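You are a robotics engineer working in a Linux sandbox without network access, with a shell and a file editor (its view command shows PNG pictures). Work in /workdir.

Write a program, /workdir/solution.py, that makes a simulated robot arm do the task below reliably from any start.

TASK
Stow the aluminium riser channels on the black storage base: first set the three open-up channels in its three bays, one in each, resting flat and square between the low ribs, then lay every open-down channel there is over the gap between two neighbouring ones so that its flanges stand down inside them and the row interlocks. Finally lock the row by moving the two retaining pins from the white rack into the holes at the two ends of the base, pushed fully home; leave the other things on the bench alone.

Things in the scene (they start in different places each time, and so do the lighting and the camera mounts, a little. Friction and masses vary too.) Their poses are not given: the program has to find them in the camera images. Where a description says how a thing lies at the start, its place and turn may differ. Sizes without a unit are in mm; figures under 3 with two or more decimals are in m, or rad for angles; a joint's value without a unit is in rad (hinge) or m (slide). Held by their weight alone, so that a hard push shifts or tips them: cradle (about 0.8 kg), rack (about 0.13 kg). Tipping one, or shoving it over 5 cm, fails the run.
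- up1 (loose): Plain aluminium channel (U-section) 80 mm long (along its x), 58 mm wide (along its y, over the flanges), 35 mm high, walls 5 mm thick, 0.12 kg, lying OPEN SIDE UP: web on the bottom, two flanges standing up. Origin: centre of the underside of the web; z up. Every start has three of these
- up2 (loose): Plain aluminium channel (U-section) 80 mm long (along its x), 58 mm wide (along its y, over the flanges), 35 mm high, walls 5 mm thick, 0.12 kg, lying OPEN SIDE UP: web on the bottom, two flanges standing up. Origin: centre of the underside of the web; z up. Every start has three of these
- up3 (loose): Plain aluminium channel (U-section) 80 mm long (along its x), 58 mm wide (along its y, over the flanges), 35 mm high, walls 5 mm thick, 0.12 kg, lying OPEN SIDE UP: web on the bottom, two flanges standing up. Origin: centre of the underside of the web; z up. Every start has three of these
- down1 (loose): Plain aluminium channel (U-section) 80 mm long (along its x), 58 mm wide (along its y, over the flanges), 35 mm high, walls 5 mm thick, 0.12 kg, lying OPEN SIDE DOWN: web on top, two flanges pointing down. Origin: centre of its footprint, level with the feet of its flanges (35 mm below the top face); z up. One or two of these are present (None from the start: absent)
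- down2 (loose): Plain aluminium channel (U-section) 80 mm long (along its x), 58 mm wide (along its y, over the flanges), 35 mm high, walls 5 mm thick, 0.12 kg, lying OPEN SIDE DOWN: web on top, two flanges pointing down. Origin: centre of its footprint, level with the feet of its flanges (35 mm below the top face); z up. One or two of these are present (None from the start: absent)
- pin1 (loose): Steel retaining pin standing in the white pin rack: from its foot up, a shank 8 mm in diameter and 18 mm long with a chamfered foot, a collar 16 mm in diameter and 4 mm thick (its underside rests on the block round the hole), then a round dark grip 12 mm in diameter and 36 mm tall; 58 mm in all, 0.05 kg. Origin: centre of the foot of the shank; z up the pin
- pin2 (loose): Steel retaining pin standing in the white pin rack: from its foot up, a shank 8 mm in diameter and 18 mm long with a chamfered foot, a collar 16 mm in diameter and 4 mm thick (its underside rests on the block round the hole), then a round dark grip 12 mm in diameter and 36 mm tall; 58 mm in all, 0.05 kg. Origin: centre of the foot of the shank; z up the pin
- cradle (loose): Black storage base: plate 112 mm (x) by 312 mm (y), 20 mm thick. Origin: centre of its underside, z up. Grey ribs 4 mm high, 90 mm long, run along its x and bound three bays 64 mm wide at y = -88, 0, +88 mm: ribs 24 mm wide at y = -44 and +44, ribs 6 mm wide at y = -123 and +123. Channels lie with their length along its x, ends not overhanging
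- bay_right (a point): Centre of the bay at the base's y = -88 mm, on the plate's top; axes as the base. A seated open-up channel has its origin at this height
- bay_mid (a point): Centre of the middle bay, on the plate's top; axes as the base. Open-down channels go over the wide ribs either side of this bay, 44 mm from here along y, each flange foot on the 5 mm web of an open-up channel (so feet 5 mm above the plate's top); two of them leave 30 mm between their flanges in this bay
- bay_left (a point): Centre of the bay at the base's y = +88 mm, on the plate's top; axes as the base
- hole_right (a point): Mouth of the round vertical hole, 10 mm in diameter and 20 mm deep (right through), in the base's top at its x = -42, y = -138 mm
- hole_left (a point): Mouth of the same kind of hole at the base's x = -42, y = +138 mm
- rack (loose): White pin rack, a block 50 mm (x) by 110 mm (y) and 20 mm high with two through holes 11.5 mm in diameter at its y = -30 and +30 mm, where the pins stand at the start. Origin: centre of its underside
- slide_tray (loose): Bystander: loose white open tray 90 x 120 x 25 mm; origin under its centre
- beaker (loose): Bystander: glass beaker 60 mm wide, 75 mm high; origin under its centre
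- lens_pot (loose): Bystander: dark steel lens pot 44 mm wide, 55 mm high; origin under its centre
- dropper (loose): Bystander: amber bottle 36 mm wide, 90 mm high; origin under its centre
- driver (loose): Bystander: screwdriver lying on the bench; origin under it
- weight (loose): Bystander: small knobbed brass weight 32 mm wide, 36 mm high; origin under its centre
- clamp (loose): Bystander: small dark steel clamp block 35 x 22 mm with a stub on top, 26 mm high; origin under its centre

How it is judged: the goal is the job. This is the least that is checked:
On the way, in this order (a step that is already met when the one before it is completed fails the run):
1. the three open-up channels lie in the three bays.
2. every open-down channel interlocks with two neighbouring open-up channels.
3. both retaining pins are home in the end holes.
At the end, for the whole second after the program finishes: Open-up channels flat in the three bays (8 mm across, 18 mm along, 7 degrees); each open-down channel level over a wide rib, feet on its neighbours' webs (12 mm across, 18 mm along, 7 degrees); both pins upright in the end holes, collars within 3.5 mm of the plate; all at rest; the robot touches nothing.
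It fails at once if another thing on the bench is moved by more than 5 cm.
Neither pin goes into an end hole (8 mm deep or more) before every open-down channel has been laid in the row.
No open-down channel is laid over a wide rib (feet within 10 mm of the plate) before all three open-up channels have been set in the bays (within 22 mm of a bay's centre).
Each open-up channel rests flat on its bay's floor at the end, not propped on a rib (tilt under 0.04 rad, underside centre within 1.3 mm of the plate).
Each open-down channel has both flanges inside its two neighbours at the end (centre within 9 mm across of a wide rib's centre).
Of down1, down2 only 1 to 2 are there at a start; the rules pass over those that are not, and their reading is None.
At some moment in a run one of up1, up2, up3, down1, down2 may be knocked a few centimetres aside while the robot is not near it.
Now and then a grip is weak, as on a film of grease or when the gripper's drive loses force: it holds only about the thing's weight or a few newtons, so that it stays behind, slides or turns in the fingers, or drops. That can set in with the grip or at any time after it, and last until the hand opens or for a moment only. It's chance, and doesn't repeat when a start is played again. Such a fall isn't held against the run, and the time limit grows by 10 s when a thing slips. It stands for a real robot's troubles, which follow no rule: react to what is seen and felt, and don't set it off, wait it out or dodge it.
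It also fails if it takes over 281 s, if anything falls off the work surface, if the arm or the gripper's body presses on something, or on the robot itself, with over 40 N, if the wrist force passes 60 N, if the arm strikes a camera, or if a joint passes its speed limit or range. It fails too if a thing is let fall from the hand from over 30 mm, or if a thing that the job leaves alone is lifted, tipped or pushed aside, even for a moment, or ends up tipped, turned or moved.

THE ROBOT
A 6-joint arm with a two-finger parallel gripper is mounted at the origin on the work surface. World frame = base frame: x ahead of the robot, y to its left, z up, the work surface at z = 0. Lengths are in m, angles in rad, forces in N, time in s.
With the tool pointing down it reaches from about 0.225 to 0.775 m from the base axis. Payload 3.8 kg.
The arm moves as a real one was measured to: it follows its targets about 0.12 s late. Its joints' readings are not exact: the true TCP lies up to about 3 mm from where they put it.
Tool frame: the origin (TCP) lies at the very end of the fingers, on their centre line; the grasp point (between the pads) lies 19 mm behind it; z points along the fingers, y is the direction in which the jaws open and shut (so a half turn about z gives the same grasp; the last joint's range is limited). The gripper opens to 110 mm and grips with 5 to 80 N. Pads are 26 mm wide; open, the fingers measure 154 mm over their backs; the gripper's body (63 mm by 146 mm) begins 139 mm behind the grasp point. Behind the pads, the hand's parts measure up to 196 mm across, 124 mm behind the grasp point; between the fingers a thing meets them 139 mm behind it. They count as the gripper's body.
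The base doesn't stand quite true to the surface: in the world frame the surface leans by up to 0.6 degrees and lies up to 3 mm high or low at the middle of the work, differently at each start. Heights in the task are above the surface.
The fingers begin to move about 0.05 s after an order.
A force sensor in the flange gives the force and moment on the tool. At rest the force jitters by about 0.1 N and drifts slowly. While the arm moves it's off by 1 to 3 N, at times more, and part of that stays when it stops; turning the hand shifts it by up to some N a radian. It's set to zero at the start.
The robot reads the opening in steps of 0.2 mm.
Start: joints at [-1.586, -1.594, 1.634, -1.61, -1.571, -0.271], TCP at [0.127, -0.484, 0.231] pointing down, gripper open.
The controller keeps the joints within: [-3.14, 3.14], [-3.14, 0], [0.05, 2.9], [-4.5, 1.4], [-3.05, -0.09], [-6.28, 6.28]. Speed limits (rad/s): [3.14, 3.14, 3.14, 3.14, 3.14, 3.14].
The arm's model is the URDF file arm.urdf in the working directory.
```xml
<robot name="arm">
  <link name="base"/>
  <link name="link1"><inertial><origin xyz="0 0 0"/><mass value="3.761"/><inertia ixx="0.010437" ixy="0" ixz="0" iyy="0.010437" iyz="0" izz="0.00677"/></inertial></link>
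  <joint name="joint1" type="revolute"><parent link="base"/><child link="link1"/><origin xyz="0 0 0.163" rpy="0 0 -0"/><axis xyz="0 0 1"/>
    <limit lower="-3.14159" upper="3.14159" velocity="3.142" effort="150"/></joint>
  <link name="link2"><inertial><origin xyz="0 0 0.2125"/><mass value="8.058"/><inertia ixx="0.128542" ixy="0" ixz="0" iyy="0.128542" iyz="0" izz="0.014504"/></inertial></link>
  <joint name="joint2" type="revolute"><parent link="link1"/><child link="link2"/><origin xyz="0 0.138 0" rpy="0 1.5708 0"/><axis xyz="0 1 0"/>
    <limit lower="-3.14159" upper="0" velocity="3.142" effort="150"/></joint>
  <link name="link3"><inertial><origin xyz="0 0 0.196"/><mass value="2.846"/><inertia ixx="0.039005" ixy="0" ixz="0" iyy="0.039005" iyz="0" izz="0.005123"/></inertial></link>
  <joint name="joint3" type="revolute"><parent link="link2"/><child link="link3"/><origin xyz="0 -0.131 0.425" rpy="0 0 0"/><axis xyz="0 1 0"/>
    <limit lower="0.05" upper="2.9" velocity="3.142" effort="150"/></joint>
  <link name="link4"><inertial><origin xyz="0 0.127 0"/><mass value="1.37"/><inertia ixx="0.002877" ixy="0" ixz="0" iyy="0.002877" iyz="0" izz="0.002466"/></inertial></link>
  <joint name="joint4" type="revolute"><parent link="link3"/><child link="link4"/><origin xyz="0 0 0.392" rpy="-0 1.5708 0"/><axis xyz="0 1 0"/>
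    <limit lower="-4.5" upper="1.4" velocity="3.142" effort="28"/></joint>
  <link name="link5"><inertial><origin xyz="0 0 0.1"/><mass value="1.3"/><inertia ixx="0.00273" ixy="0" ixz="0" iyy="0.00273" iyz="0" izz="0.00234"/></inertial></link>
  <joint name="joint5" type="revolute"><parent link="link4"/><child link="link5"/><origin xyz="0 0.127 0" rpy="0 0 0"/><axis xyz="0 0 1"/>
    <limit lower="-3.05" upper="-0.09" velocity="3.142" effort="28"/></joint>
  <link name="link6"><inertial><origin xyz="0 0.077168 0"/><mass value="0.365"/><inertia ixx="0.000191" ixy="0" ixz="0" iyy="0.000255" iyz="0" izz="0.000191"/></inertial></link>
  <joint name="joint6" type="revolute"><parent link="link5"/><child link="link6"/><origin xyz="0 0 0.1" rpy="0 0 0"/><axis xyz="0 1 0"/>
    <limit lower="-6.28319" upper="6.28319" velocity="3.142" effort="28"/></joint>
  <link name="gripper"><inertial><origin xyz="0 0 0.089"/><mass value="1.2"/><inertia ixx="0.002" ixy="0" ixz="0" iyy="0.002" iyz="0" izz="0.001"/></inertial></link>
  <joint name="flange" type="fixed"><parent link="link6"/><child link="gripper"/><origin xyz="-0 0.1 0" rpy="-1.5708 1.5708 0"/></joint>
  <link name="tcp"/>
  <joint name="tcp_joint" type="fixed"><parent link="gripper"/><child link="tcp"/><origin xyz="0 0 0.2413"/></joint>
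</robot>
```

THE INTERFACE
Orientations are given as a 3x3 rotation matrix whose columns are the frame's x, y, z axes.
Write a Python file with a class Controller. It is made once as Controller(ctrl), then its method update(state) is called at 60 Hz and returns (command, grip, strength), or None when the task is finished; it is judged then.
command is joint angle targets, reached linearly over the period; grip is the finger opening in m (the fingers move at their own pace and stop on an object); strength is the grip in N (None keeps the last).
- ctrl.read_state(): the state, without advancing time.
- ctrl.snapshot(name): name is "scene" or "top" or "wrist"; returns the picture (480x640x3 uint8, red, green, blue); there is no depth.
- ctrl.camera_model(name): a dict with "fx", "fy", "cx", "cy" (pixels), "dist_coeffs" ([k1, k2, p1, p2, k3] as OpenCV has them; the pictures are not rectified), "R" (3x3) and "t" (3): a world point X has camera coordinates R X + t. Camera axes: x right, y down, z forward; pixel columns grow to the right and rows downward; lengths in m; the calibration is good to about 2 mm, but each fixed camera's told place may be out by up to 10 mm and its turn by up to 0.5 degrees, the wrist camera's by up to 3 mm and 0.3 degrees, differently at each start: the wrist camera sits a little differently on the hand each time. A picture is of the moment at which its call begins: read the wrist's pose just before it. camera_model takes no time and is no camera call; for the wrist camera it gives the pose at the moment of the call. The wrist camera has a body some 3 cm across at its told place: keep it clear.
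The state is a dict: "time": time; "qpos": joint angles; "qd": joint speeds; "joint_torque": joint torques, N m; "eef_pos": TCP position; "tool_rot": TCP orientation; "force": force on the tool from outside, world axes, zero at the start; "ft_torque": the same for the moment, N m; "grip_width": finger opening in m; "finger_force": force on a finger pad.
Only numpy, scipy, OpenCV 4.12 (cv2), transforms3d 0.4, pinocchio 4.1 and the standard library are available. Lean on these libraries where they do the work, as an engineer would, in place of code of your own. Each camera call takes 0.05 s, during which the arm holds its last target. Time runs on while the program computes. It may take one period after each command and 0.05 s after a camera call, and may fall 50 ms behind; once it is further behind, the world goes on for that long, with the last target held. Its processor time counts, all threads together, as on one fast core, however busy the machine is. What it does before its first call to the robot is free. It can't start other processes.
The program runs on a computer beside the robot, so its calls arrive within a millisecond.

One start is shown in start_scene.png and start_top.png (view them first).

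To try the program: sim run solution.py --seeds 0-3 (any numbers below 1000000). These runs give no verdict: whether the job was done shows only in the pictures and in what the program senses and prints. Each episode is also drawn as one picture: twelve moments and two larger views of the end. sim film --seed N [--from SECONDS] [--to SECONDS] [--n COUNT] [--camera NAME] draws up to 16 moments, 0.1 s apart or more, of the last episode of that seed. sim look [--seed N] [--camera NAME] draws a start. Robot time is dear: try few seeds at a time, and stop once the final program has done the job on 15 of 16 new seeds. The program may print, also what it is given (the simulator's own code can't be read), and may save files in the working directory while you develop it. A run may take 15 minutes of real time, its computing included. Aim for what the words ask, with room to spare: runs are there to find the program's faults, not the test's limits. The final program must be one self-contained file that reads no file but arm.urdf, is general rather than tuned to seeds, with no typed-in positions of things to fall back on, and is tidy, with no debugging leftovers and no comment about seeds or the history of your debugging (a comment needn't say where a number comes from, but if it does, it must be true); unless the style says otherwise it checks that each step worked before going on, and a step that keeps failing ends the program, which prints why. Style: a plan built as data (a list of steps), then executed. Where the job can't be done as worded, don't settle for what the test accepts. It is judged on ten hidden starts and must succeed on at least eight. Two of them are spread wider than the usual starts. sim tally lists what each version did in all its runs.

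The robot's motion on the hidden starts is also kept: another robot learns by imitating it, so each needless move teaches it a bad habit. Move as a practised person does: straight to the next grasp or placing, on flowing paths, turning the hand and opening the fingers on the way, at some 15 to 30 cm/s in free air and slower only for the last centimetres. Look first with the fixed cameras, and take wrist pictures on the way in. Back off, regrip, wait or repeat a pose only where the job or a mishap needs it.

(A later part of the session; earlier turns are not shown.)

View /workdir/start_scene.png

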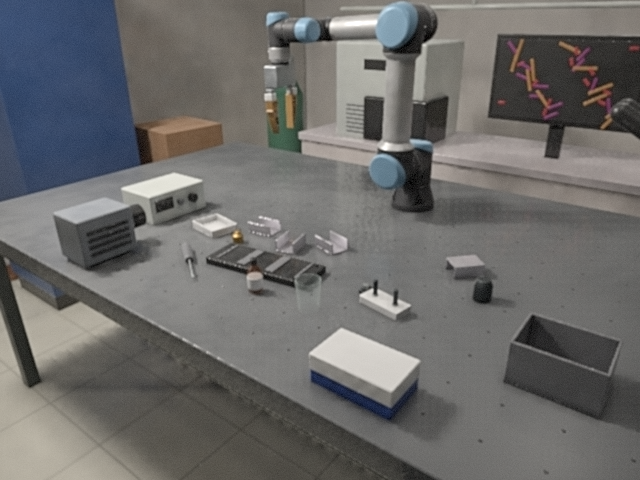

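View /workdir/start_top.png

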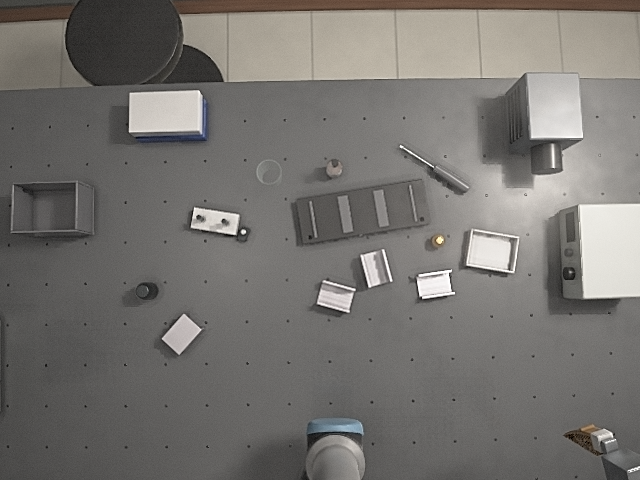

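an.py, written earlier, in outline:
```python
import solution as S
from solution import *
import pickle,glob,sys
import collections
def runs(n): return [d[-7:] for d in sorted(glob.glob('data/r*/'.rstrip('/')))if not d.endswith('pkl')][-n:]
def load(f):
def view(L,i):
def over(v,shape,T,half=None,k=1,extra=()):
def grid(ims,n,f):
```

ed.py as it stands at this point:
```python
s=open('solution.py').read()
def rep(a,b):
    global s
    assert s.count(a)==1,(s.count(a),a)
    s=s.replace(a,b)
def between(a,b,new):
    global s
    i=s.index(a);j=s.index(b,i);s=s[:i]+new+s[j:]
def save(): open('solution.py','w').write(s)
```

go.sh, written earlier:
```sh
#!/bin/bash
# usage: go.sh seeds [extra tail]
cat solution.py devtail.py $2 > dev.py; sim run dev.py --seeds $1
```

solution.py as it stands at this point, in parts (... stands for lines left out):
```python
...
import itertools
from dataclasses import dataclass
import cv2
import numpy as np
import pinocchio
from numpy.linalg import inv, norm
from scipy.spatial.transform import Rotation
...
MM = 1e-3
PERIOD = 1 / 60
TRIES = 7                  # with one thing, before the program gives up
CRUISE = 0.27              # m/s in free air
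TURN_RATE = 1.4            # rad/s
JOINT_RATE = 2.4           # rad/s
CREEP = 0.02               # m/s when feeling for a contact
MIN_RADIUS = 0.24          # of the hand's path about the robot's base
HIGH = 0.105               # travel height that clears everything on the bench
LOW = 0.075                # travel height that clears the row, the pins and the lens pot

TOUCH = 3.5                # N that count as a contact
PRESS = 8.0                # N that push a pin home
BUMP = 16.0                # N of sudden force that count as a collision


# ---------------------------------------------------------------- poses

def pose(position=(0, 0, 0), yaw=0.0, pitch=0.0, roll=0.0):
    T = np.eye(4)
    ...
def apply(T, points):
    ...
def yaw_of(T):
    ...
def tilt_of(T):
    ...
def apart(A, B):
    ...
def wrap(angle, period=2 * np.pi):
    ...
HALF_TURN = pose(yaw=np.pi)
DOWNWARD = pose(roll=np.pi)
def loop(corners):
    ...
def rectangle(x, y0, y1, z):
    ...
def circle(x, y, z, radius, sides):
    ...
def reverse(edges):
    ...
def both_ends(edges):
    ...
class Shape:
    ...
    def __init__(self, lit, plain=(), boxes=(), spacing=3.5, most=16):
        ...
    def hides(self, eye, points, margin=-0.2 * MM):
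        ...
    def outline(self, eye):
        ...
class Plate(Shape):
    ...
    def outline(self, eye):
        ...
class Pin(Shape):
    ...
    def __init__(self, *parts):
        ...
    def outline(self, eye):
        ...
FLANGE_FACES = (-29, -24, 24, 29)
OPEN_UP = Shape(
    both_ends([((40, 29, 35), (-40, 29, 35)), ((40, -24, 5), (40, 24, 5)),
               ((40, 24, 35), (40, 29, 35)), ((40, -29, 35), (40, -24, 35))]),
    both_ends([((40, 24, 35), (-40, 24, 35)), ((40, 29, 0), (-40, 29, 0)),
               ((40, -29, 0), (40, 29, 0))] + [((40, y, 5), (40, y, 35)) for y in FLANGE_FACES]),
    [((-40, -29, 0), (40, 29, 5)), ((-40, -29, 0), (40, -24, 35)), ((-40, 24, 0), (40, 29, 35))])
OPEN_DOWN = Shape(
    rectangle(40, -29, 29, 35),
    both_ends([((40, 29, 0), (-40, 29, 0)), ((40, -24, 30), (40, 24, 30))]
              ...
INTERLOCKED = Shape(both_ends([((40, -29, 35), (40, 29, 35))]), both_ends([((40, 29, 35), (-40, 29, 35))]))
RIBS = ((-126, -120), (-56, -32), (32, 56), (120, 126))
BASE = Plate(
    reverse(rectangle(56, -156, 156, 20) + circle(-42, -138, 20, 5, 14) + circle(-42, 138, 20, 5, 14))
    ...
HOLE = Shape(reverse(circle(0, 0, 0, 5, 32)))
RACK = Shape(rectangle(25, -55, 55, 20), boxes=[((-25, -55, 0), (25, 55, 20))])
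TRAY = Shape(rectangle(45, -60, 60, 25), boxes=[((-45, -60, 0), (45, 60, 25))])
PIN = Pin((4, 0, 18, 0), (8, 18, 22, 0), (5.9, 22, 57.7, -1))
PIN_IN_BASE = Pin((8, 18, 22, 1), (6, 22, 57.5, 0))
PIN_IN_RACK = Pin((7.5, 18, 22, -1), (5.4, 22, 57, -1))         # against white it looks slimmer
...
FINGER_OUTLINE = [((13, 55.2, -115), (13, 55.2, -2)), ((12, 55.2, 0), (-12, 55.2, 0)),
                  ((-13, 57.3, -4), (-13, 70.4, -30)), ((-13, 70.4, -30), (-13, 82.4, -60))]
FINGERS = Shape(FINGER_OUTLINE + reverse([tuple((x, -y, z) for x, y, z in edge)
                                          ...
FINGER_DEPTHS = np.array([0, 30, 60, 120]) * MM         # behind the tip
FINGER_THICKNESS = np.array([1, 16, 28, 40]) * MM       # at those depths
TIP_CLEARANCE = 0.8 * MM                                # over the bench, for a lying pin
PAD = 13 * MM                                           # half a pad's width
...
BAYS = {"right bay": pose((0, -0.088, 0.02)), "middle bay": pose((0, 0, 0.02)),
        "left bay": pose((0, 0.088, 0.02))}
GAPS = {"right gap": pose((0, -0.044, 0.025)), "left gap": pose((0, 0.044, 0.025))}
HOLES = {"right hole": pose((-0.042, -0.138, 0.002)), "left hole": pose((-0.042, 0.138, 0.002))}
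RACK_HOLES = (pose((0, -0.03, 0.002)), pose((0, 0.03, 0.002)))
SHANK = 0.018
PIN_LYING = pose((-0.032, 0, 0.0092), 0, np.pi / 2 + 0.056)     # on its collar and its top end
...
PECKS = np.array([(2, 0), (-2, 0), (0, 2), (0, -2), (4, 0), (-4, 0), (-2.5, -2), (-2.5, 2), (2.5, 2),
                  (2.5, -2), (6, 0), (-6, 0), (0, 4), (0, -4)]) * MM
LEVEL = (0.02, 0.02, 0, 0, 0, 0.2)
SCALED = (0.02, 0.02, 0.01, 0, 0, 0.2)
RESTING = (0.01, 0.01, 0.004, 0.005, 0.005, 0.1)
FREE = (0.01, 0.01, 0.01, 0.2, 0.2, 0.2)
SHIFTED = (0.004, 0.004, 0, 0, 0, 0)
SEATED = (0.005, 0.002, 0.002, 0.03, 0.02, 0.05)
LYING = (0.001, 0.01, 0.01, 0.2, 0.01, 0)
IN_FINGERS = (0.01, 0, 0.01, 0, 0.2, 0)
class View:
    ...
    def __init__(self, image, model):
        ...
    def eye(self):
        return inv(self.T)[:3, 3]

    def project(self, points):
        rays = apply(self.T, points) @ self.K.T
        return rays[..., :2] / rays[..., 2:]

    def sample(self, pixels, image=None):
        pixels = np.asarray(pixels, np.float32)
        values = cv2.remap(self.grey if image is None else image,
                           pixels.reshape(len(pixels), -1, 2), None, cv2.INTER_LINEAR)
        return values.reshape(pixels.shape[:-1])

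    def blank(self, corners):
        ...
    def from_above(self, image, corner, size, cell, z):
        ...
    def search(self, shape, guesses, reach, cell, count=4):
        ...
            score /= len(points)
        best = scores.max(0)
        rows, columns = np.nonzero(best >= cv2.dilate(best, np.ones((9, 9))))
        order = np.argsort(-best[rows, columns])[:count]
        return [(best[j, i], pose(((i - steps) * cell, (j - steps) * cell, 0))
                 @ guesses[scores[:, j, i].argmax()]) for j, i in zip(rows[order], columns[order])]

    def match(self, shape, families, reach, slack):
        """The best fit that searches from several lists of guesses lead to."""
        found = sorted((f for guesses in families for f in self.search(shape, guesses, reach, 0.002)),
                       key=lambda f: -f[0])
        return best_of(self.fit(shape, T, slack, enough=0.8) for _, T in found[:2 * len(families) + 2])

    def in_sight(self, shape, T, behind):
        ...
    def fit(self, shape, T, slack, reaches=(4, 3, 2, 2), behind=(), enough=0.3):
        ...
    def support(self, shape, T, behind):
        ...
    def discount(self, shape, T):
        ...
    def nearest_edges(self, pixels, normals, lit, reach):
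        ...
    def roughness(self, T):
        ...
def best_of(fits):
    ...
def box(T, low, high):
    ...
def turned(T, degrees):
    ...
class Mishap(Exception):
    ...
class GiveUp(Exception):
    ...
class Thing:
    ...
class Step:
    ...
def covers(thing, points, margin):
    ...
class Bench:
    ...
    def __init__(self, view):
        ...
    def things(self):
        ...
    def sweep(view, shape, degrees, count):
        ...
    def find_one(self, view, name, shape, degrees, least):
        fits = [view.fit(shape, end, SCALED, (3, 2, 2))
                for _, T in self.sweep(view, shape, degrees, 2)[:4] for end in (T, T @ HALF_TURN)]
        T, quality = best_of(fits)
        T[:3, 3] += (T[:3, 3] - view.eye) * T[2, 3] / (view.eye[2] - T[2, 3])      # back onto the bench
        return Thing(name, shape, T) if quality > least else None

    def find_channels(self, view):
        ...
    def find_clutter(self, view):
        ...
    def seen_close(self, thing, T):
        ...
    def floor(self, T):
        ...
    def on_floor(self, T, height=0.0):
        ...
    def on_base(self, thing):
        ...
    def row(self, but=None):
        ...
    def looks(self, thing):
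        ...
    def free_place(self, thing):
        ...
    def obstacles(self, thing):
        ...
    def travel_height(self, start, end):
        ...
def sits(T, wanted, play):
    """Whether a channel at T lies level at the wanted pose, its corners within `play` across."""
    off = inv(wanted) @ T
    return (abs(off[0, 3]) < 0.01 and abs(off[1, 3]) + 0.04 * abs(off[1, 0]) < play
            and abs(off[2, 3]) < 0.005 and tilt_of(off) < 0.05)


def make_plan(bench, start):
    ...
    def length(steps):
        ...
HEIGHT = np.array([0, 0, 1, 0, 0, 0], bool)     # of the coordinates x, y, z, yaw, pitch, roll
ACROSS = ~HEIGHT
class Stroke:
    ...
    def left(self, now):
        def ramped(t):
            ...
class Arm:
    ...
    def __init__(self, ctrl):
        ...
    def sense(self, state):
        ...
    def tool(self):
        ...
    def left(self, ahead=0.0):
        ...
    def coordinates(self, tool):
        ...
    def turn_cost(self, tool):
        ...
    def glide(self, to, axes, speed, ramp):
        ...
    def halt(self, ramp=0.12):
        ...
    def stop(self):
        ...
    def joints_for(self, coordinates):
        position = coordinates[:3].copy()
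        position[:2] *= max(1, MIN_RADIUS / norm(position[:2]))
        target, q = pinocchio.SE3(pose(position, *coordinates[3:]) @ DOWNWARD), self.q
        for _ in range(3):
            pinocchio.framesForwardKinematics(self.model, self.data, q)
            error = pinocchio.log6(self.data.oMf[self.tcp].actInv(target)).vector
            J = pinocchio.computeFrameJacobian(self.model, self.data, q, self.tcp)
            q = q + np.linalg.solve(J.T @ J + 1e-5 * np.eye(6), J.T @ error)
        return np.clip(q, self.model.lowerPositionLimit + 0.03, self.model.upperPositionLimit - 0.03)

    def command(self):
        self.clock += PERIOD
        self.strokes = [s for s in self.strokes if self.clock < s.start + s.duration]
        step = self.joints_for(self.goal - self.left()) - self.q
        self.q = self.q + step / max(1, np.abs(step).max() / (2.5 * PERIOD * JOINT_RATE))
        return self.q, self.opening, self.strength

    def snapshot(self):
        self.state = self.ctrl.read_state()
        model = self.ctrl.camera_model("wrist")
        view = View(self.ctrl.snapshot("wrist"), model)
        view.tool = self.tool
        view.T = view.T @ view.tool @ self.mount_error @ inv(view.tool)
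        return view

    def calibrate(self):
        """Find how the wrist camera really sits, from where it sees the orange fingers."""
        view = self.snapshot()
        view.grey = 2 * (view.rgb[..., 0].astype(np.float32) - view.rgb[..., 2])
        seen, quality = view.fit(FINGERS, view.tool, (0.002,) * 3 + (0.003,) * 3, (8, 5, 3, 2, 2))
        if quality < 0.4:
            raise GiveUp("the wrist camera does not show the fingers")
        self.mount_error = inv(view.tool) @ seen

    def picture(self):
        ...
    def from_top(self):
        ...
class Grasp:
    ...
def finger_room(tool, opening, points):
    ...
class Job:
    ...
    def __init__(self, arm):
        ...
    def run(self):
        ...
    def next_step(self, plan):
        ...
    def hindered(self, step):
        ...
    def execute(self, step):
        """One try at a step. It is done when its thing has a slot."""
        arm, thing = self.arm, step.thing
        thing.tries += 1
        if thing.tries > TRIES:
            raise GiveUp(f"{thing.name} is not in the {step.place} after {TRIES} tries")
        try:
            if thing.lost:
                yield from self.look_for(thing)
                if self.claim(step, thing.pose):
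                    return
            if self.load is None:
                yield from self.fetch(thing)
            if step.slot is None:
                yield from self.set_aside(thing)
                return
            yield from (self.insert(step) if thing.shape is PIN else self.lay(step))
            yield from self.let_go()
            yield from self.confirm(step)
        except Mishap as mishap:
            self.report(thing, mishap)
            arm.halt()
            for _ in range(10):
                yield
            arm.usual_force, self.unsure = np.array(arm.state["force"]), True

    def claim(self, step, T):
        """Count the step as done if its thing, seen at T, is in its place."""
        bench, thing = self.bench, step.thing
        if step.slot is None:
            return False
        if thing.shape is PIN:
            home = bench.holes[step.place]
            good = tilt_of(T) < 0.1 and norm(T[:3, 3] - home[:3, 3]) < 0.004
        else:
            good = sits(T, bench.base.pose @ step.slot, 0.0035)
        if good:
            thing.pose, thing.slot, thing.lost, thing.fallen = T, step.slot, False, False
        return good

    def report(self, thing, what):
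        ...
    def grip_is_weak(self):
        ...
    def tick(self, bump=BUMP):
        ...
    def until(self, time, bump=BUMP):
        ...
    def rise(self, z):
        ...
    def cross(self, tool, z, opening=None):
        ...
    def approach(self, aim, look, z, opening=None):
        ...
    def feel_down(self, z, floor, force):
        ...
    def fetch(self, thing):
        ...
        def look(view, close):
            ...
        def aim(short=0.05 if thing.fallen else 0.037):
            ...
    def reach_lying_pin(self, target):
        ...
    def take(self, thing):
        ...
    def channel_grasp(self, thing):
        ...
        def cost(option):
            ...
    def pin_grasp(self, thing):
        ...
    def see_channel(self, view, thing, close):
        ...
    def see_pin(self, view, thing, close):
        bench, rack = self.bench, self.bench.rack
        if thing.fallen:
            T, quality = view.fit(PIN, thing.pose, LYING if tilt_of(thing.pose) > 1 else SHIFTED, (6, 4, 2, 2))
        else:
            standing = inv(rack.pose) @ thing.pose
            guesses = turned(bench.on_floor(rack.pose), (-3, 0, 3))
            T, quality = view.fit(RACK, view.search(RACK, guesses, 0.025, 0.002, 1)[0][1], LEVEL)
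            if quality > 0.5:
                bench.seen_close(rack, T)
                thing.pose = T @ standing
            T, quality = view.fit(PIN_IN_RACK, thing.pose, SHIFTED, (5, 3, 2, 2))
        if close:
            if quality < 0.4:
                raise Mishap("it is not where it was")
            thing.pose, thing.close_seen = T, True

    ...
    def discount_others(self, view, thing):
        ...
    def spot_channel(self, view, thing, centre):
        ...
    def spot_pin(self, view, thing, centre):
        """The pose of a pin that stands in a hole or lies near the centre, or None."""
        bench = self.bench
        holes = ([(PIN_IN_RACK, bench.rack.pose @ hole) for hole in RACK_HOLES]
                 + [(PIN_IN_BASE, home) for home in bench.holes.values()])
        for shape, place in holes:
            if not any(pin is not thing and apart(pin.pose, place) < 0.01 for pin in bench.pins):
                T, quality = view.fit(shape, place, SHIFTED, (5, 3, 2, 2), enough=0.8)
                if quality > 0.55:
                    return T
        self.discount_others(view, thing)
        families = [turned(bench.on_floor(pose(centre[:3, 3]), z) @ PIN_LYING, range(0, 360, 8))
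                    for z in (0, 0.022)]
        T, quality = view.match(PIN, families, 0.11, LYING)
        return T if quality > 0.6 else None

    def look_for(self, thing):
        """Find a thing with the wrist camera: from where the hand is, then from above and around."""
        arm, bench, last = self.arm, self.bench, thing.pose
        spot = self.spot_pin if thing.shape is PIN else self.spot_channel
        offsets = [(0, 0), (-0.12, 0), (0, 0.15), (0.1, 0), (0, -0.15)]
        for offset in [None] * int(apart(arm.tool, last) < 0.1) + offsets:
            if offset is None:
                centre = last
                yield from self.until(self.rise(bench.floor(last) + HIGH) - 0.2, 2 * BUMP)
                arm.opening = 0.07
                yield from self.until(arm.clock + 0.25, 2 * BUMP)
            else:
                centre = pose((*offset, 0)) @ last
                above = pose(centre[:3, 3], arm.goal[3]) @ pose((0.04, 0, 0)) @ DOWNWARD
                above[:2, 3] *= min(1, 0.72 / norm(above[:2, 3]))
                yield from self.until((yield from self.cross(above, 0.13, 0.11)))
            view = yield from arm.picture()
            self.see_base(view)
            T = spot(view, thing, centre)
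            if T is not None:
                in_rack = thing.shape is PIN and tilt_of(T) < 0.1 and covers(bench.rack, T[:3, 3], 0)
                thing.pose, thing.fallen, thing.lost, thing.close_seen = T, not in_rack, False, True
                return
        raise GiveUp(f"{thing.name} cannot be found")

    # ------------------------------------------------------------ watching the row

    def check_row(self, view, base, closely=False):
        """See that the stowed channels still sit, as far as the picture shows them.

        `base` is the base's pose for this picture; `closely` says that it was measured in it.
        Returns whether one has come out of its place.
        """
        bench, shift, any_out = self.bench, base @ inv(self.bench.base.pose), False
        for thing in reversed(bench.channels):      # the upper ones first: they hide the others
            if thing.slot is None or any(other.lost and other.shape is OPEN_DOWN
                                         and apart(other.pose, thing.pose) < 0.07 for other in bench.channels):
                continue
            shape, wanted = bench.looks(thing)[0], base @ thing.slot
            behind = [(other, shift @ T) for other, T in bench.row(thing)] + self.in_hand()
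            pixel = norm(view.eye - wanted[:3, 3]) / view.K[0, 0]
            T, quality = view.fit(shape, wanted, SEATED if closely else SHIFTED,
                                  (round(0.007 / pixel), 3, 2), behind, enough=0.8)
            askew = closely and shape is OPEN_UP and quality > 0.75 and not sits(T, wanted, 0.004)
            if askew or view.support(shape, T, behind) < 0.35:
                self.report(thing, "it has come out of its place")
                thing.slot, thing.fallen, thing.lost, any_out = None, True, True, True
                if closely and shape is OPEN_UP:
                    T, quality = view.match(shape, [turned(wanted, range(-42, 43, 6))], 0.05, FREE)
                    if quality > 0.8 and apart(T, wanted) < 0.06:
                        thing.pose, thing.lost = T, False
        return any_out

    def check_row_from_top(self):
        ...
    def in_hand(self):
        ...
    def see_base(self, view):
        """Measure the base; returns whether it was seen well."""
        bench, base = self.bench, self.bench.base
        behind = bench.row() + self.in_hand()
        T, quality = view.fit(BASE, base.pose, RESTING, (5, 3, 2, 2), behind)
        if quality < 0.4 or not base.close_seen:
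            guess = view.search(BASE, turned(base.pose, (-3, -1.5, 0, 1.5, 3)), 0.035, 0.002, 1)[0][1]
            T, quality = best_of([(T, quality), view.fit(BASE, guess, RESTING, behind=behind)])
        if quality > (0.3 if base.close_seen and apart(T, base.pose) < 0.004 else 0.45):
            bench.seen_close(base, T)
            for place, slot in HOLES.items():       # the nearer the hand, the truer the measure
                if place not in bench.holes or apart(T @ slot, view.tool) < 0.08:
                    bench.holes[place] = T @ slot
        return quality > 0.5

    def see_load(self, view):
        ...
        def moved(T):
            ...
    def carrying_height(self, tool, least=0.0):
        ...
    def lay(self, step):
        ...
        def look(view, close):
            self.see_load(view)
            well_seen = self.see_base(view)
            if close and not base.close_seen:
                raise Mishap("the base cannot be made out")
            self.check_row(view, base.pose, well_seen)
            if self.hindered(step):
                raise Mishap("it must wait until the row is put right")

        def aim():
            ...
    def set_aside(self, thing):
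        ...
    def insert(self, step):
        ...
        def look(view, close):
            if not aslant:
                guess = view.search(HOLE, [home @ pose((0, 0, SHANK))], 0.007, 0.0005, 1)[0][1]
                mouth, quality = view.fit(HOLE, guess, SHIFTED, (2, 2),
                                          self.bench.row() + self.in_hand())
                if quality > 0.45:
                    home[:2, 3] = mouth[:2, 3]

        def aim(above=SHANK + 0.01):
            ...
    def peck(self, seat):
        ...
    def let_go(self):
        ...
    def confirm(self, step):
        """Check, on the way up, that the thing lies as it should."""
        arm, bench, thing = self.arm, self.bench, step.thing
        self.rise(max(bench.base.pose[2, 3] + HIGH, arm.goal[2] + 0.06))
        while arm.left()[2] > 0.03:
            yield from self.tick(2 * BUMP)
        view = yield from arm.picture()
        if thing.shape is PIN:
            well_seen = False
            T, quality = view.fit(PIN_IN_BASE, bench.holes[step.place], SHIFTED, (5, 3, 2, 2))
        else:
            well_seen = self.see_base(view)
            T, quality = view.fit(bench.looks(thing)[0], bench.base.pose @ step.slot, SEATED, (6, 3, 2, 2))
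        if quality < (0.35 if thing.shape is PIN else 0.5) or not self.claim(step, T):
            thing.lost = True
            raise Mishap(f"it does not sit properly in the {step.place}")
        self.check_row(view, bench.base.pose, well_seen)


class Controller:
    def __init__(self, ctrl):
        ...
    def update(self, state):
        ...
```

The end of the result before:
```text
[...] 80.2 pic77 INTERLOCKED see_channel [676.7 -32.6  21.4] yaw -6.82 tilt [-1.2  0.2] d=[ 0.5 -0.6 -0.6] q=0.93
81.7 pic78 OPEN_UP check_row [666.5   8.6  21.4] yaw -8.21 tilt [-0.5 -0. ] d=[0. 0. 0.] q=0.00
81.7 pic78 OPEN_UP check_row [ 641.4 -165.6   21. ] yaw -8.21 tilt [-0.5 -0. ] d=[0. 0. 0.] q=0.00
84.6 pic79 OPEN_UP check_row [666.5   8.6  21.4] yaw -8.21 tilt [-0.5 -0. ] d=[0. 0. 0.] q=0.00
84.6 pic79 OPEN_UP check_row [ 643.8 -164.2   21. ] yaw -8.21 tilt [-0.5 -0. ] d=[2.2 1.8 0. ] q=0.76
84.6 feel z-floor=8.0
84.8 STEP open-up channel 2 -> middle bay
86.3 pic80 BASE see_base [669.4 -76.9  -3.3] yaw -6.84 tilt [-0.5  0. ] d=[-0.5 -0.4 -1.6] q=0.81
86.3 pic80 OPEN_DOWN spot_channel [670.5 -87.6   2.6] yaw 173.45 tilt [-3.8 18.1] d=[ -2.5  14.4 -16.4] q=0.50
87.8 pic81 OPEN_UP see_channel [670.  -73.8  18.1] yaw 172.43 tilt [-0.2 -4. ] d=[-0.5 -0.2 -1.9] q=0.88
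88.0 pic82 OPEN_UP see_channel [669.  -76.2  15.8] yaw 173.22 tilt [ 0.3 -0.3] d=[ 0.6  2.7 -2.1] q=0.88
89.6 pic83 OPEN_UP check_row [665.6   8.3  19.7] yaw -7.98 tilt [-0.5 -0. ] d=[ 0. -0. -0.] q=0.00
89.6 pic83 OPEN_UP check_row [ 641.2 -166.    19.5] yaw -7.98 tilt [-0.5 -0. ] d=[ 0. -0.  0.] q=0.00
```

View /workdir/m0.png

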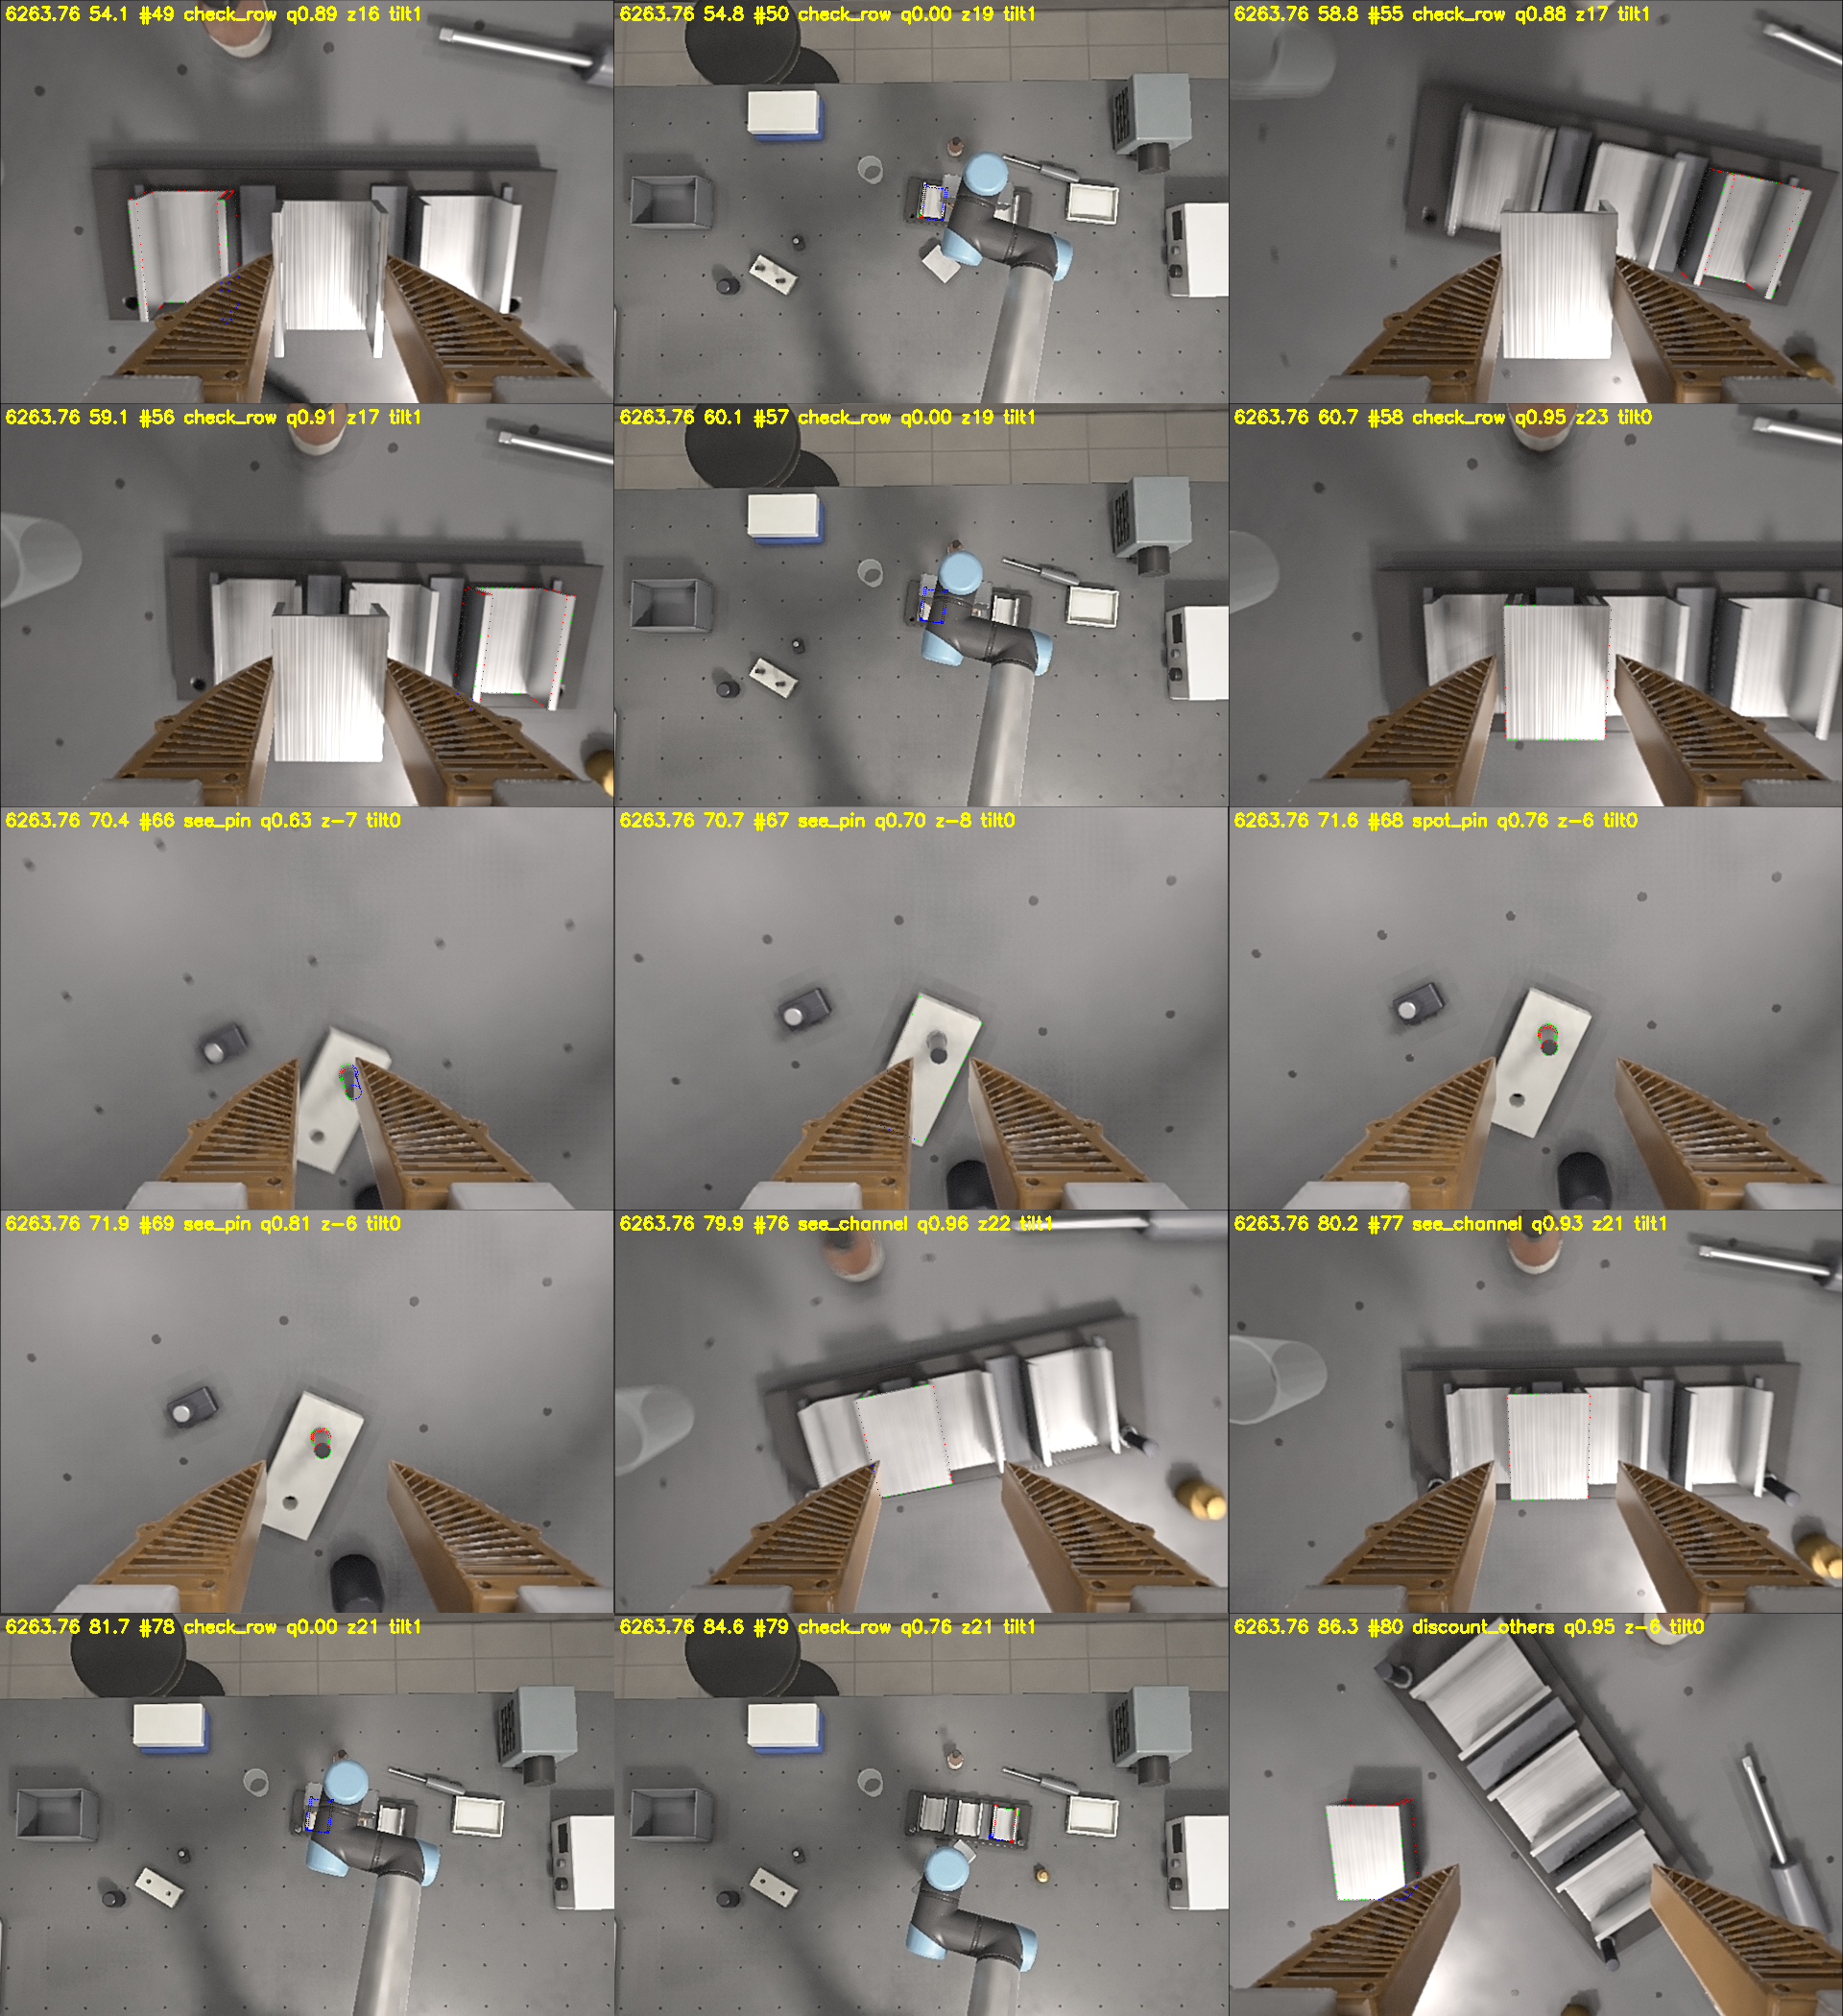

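```bash
cd /workdir; python3 - <<'E'
from an import *
for f in runs(4):
    L=load(f);t=np.array([l[0]['time'] for l in L['log']]);P=np.array([l[0]['eef_pos'] for l in L['log']]);V=np.gradient(P,t,axis=0)
    B=[(L['pics'][x[0]]['t'],x[4][2,3]) for x in L['fits'] if x[1]=='BASE' and x[2]=='see_base' and x[5]>.5]
    vz=lambda s:np.interp(s,t,V[:,2]);o=[]
    for (t0,z0),(t1,z1) in zip(B,B[1:]):
        if vz(t1)>.08 and vz(t0)<0 and t1-t0<2.5:o.append((z1-z0)/(vz(t1)-vz(t0))*1e3)
    print(f,np.array(o))
E
python3 - <<'E'
from ed import *
rep("TOUCH = 3.5 ","PICTURE_AGE = 0.006        # s, to the middle of a wrist picture's exposure\n\nTOUCH = 3.5 ")
between("    def snapshot(self):","    def calibrate(",'''    def tool_at(self, q):
        pinocchio.framesForwardKinematics(self.model, self.data, q)
        return np.array(self.data.oMf[self.tcp].homogeneous)

    def snapshot(self):
        state = self.state = self.ctrl.read_state()
        model = self.ctrl.camera_model("wrist")
        view = View(self.ctrl.snapshot("wrist"), model)
        view.tool = self.tool_at(state["qpos"] - PICTURE_AGE * np.asarray(state["qd"]))
        view.T = view.T @ self.tool @ self.mount_error @ inv(view.tool)
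        return view

''')
rep('''            pinocchio.framesForwardKinematics(self.model, self.data, q)
            error = pinocchio.log6(self.data.oMf[self.tcp].actInv(target)).vector
''','''            error = pinocchio.log6(inv(self.tool_at(q)) @ target).vector
''')
rep("target, q = pinocchio.SE3(pose(position, *coordinates[3:]) @ DOWNWARD), self.q","target, q = pose(position, *coordinates[3:]) @ DOWNWARD, self.q")
rep('''        T[:3, 3] += (T[:3, 3] - view.eye) * T[2, 3] / (view.eye[2] - T[2, 3])      # back onto the bench
        return Thing(name, shape, T) if''','''        return Thing(name, shape, view.at_height(T, 0.0)) if''')
rep("    def sample(self",'''    def at_height(self, T, z):
        """The pose moved along its line of sight to the height z."""
        return pose((T[:3, 3] - self.eye) * (z - T[2, 3]) / (T[2, 3] - self.eye[2])) @ T

    def sample(self''')
between("            standing = inv(rack.pose)","        if close:\n            if quality < 0.4",'''            hole = min(RACK_HOLES, key=lambda T: apart(rack.pose @ T, thing.pose))
            guesses = turned(bench.on_floor(rack.pose), (-3, 0, 3))
            T, quality = view.fit(RACK, view.search(RACK, guesses, 0.025, 0.002, 1)[0][1], SCALED)
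            if quality > 0.5:
                bench.seen_close(rack, view.at_height(T, bench.floor(T)))
                thing.pose = rack.pose @ hole
            T, quality = view.find(PIN_IN_RACK, thing.pose)
''')
rep("    def match(self",'''    def find(self, shape, T, behind=()):
        """Fit a small round thing that is within some millimetres of the pose."""
        guess = self.search(shape, [T], 0.007, 0.0005, 1)[0][1]
        return self.fit(shape, guess, SHIFTED, (2, 2), behind, enough=0.7)

    def match(self''')
between("                guess = view.search(HOLE","                if quality > 0.45:\n                    home",'''                mouth, quality = view.find(HOLE, home @ pose((0, 0, SHANK)), self.bench.row() + self.in_hand())
''')
rep("T, quality = view.fit(shape, place, SHIFTED, (5, 3, 2, 2), enough=0.8)","T, quality = view.find(shape, place)")
between("        if thing.shape is PIN:\n            well_seen = False","\n\nclass Controller",'''        if thing.shape is PIN:
            T, quality = view.find(PIN_IN_BASE, bench.holes[step.place])
        else:
            well_seen = self.see_base(view)
            self.check_row(view, bench.base.pose, well_seen)
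            T, quality = view.fit(bench.looks(thing)[0], bench.base.pose @ step.slot, SEATED, (6, 3, 2, 2))
        if quality < 0.4 or not self.claim(step, T):
            thing.lost = True
            raise Mishap(f"it does not sit properly in the {step.place}")
''')
rep('''                yield from self.look_for(thing)
                if self.claim(step, thing.pose):
                    return
''','''                yield from self.look_for(thing)
                self.claim(step, thing.pose)
                return
''')
rep("TRIES = 7 ","TRIES = 10")
rep("good = sits(T, bench.base.pose @ step.slot, 0.0035)","good = sits(T, bench.base.pose @ step.slot, 0.003)")
rep("abs(off[0, 3]) < 0.01 and","abs(off[0, 3]) < 0.007 and")
rep('''            self.see_base(view)
            T = spot(view, thing, centre)
''','''            well_seen = self.see_base(view)
            T = spot(view, thing, centre)
''')
rep('''not in_rack, False, True
                return
''','''not in_rack, False, True
                view.unclaimed[:] = 1
                if well_seen:
                    self.check_row(view, bench.base.pose, True)
                return
''')
rep("            if askew or view.support(shape, T, behind) < 0.35:","            if askew or (shown and view.support(shape, T, behind) < 0.35):")
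rep("            askew = closely","            shown = view.in_sight(shape, wanted, behind)[-1] > 0.15\n            askew = closely")
rep("        if quality < 0.4 or not base.close_seen:","        if (quality < 0.4 or not base.close_seen) and apart(view.tool, base.pose) < 0.2:")
save()
E
time ./go.sh 15-18 dropp.py
```

```text
6263.76 [ 8.5  9.1  9.4 12.   9.1  7.9  7.5 10.6]
6263.82 [-0.4  0.   0.3  0.1 -3.6]
6263.88 [-0.5  0.2  1.1 -0.2  0.2]
6263.89 [ 0.3 -0.1  0.4  0.8  0.6  0.7]
seed 15: ran (81.93 s, 2.04 s of it while the program computed)
  peaks (forces smoothed over 0.04 s; joint_speed as a share of its limit): {'wrist_N': 18.68, 'joint_speed': 1.01}
  printed:
       [6685.73]
    4.0 s, open-up channel 3: the grip feels weak.
       [weak 8.8 N at 4.01 open-up channel 3]
    27.0 s, pin 1: the grip feels weak.
       [weak 7.1 N at 26.96 pin 1]
       [weak 4.1 N at 28.32 pin 1]
       [dropped pin 1 at 28.4, [0.562 0.286 0.046]]
    28.5 s, pin 1: it slipped out of the fingers.
    30.9 s, pin 1: it is not where it was.
    38.5 s, open-up channel 3: it has come out of its place.
    38.5 s, pin 2: it must wait until the row is put right.
       [weak 4.2 N at 61.33 pin 2]
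       [dropped pin 2 at 61.4, [0.592 0.004 0.103]]
    61.6 s, pin 2: it slipped out of the fingers.
    64.7 s, pin 2: the hand met something.
    69.2 s, pin 2: it is not where it was.
    77.9 s, pin 2: it does not sit properly in the right hole.
    80.0 s, pin 2: the hand met something.
    Stopped: pin 2 is not in the right hole after 10 tries.
seed 16: ran (64.43 s, 2.0 s of it while the program computed)
  peaks (forces smoothed over 0.04 s; joint_speed as a share of its limit): {'wrist_N': 14.21, 'joint_speed': 0.72}
  printed:
       [6685.46]
    4.5 s, open-up channel 3: the grip feels weak.
       [weak 12.8 N at 4.48 open-up channel 3]
       [weak 13.1 N at 31.28 open-down channel 2]
       [weak 4.1 N at 36.98 pin 2]
       [dropped pin 2 at 37.0, [0.637 0.298 0.11 ]]
    37.2 s, pin 2: it slipped out of the fingers.
       [weak 4.0 N at 45.77 pin 1]
       [dropped pin 1 at 45.8, [0.641 0.235 0.12 ]]
    46.0 s, pin 1: it slipped out of the fingers.
    47.5 s, pin 1: it is not where it was.
    50.8 s, pin 1: it is not where it was.
    55.9 s, pin 1: it is not where it was.
    Stopped: pin 1 cannot be found.
seed 17: ran (71.19 s, 2.27 s of it while the program computed)
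  peaks (forces smoothed over 0.04 s; joint_speed as a share of its limit): {'wrist_N': 18.07, 'joint_speed': 0.71}
  printed:
       [6685.59]
       [weak 1.9 N at 29.00 pin 2]
       [dropped pin 2 at 29.0, [0.56  0.337 0.134]]
    29.2 s, pin 2: it slipped out of the fingers.
    30.9 s, pin 2: it is not where it was.
    34.1 s, pin 2: it is not where it was.
    44.0 s, open-down channel 1: it has come out of its place.
    44.6 s, pin 2: it does not sit properly in the left hole.
    46.0 s, open-up channel 2: it has come out of its place.
    Stopped: pin 2 cannot be found.
seed 18: ran (47.89 s, 1.61 s of it while the program computed)
  peaks (forces smoothed over 0.04 s; joint_speed as a share of its limit): {'wrist_N': 26.81, 'joint_speed': 1.01}
  printed:
       [6685.99]
    15.3 s, open-up channel 1: the grip feels weak.
       [weak 11.9 N at 15.28 open-up channel 1]
       [weak 4.1 N at 29.16 pin 1]
       [dropped pin 1 at 29.2, [0.567 0.318 0.136]]
    29.3 s, pin 1: it slipped out of the fingers.
    31.2 s, pin 1: it is not where it was.
    33.2 s, open-down channel 1: it has come out of its place.
    35.9 s, pin 1: it is not where it was.
    39.1 s, pin 1: it is not where it was.
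    40.2 s, pin 1: the hand met something.
    Stopped: pin 1 cannot be found.
seed 15 drawn, picture: /workdir/pics/film_71_15.png
seed 16 drawn, picture: /workdir/pics/film_71_16.png
seed 17 drawn, picture: /workdir/pics/film_71_17.png
seed 18 drawn, picture: /workdir/pics/film_71_18.png
4 run

real	9m39.661s
user	0m0.090s
sys	0m0.019s
```

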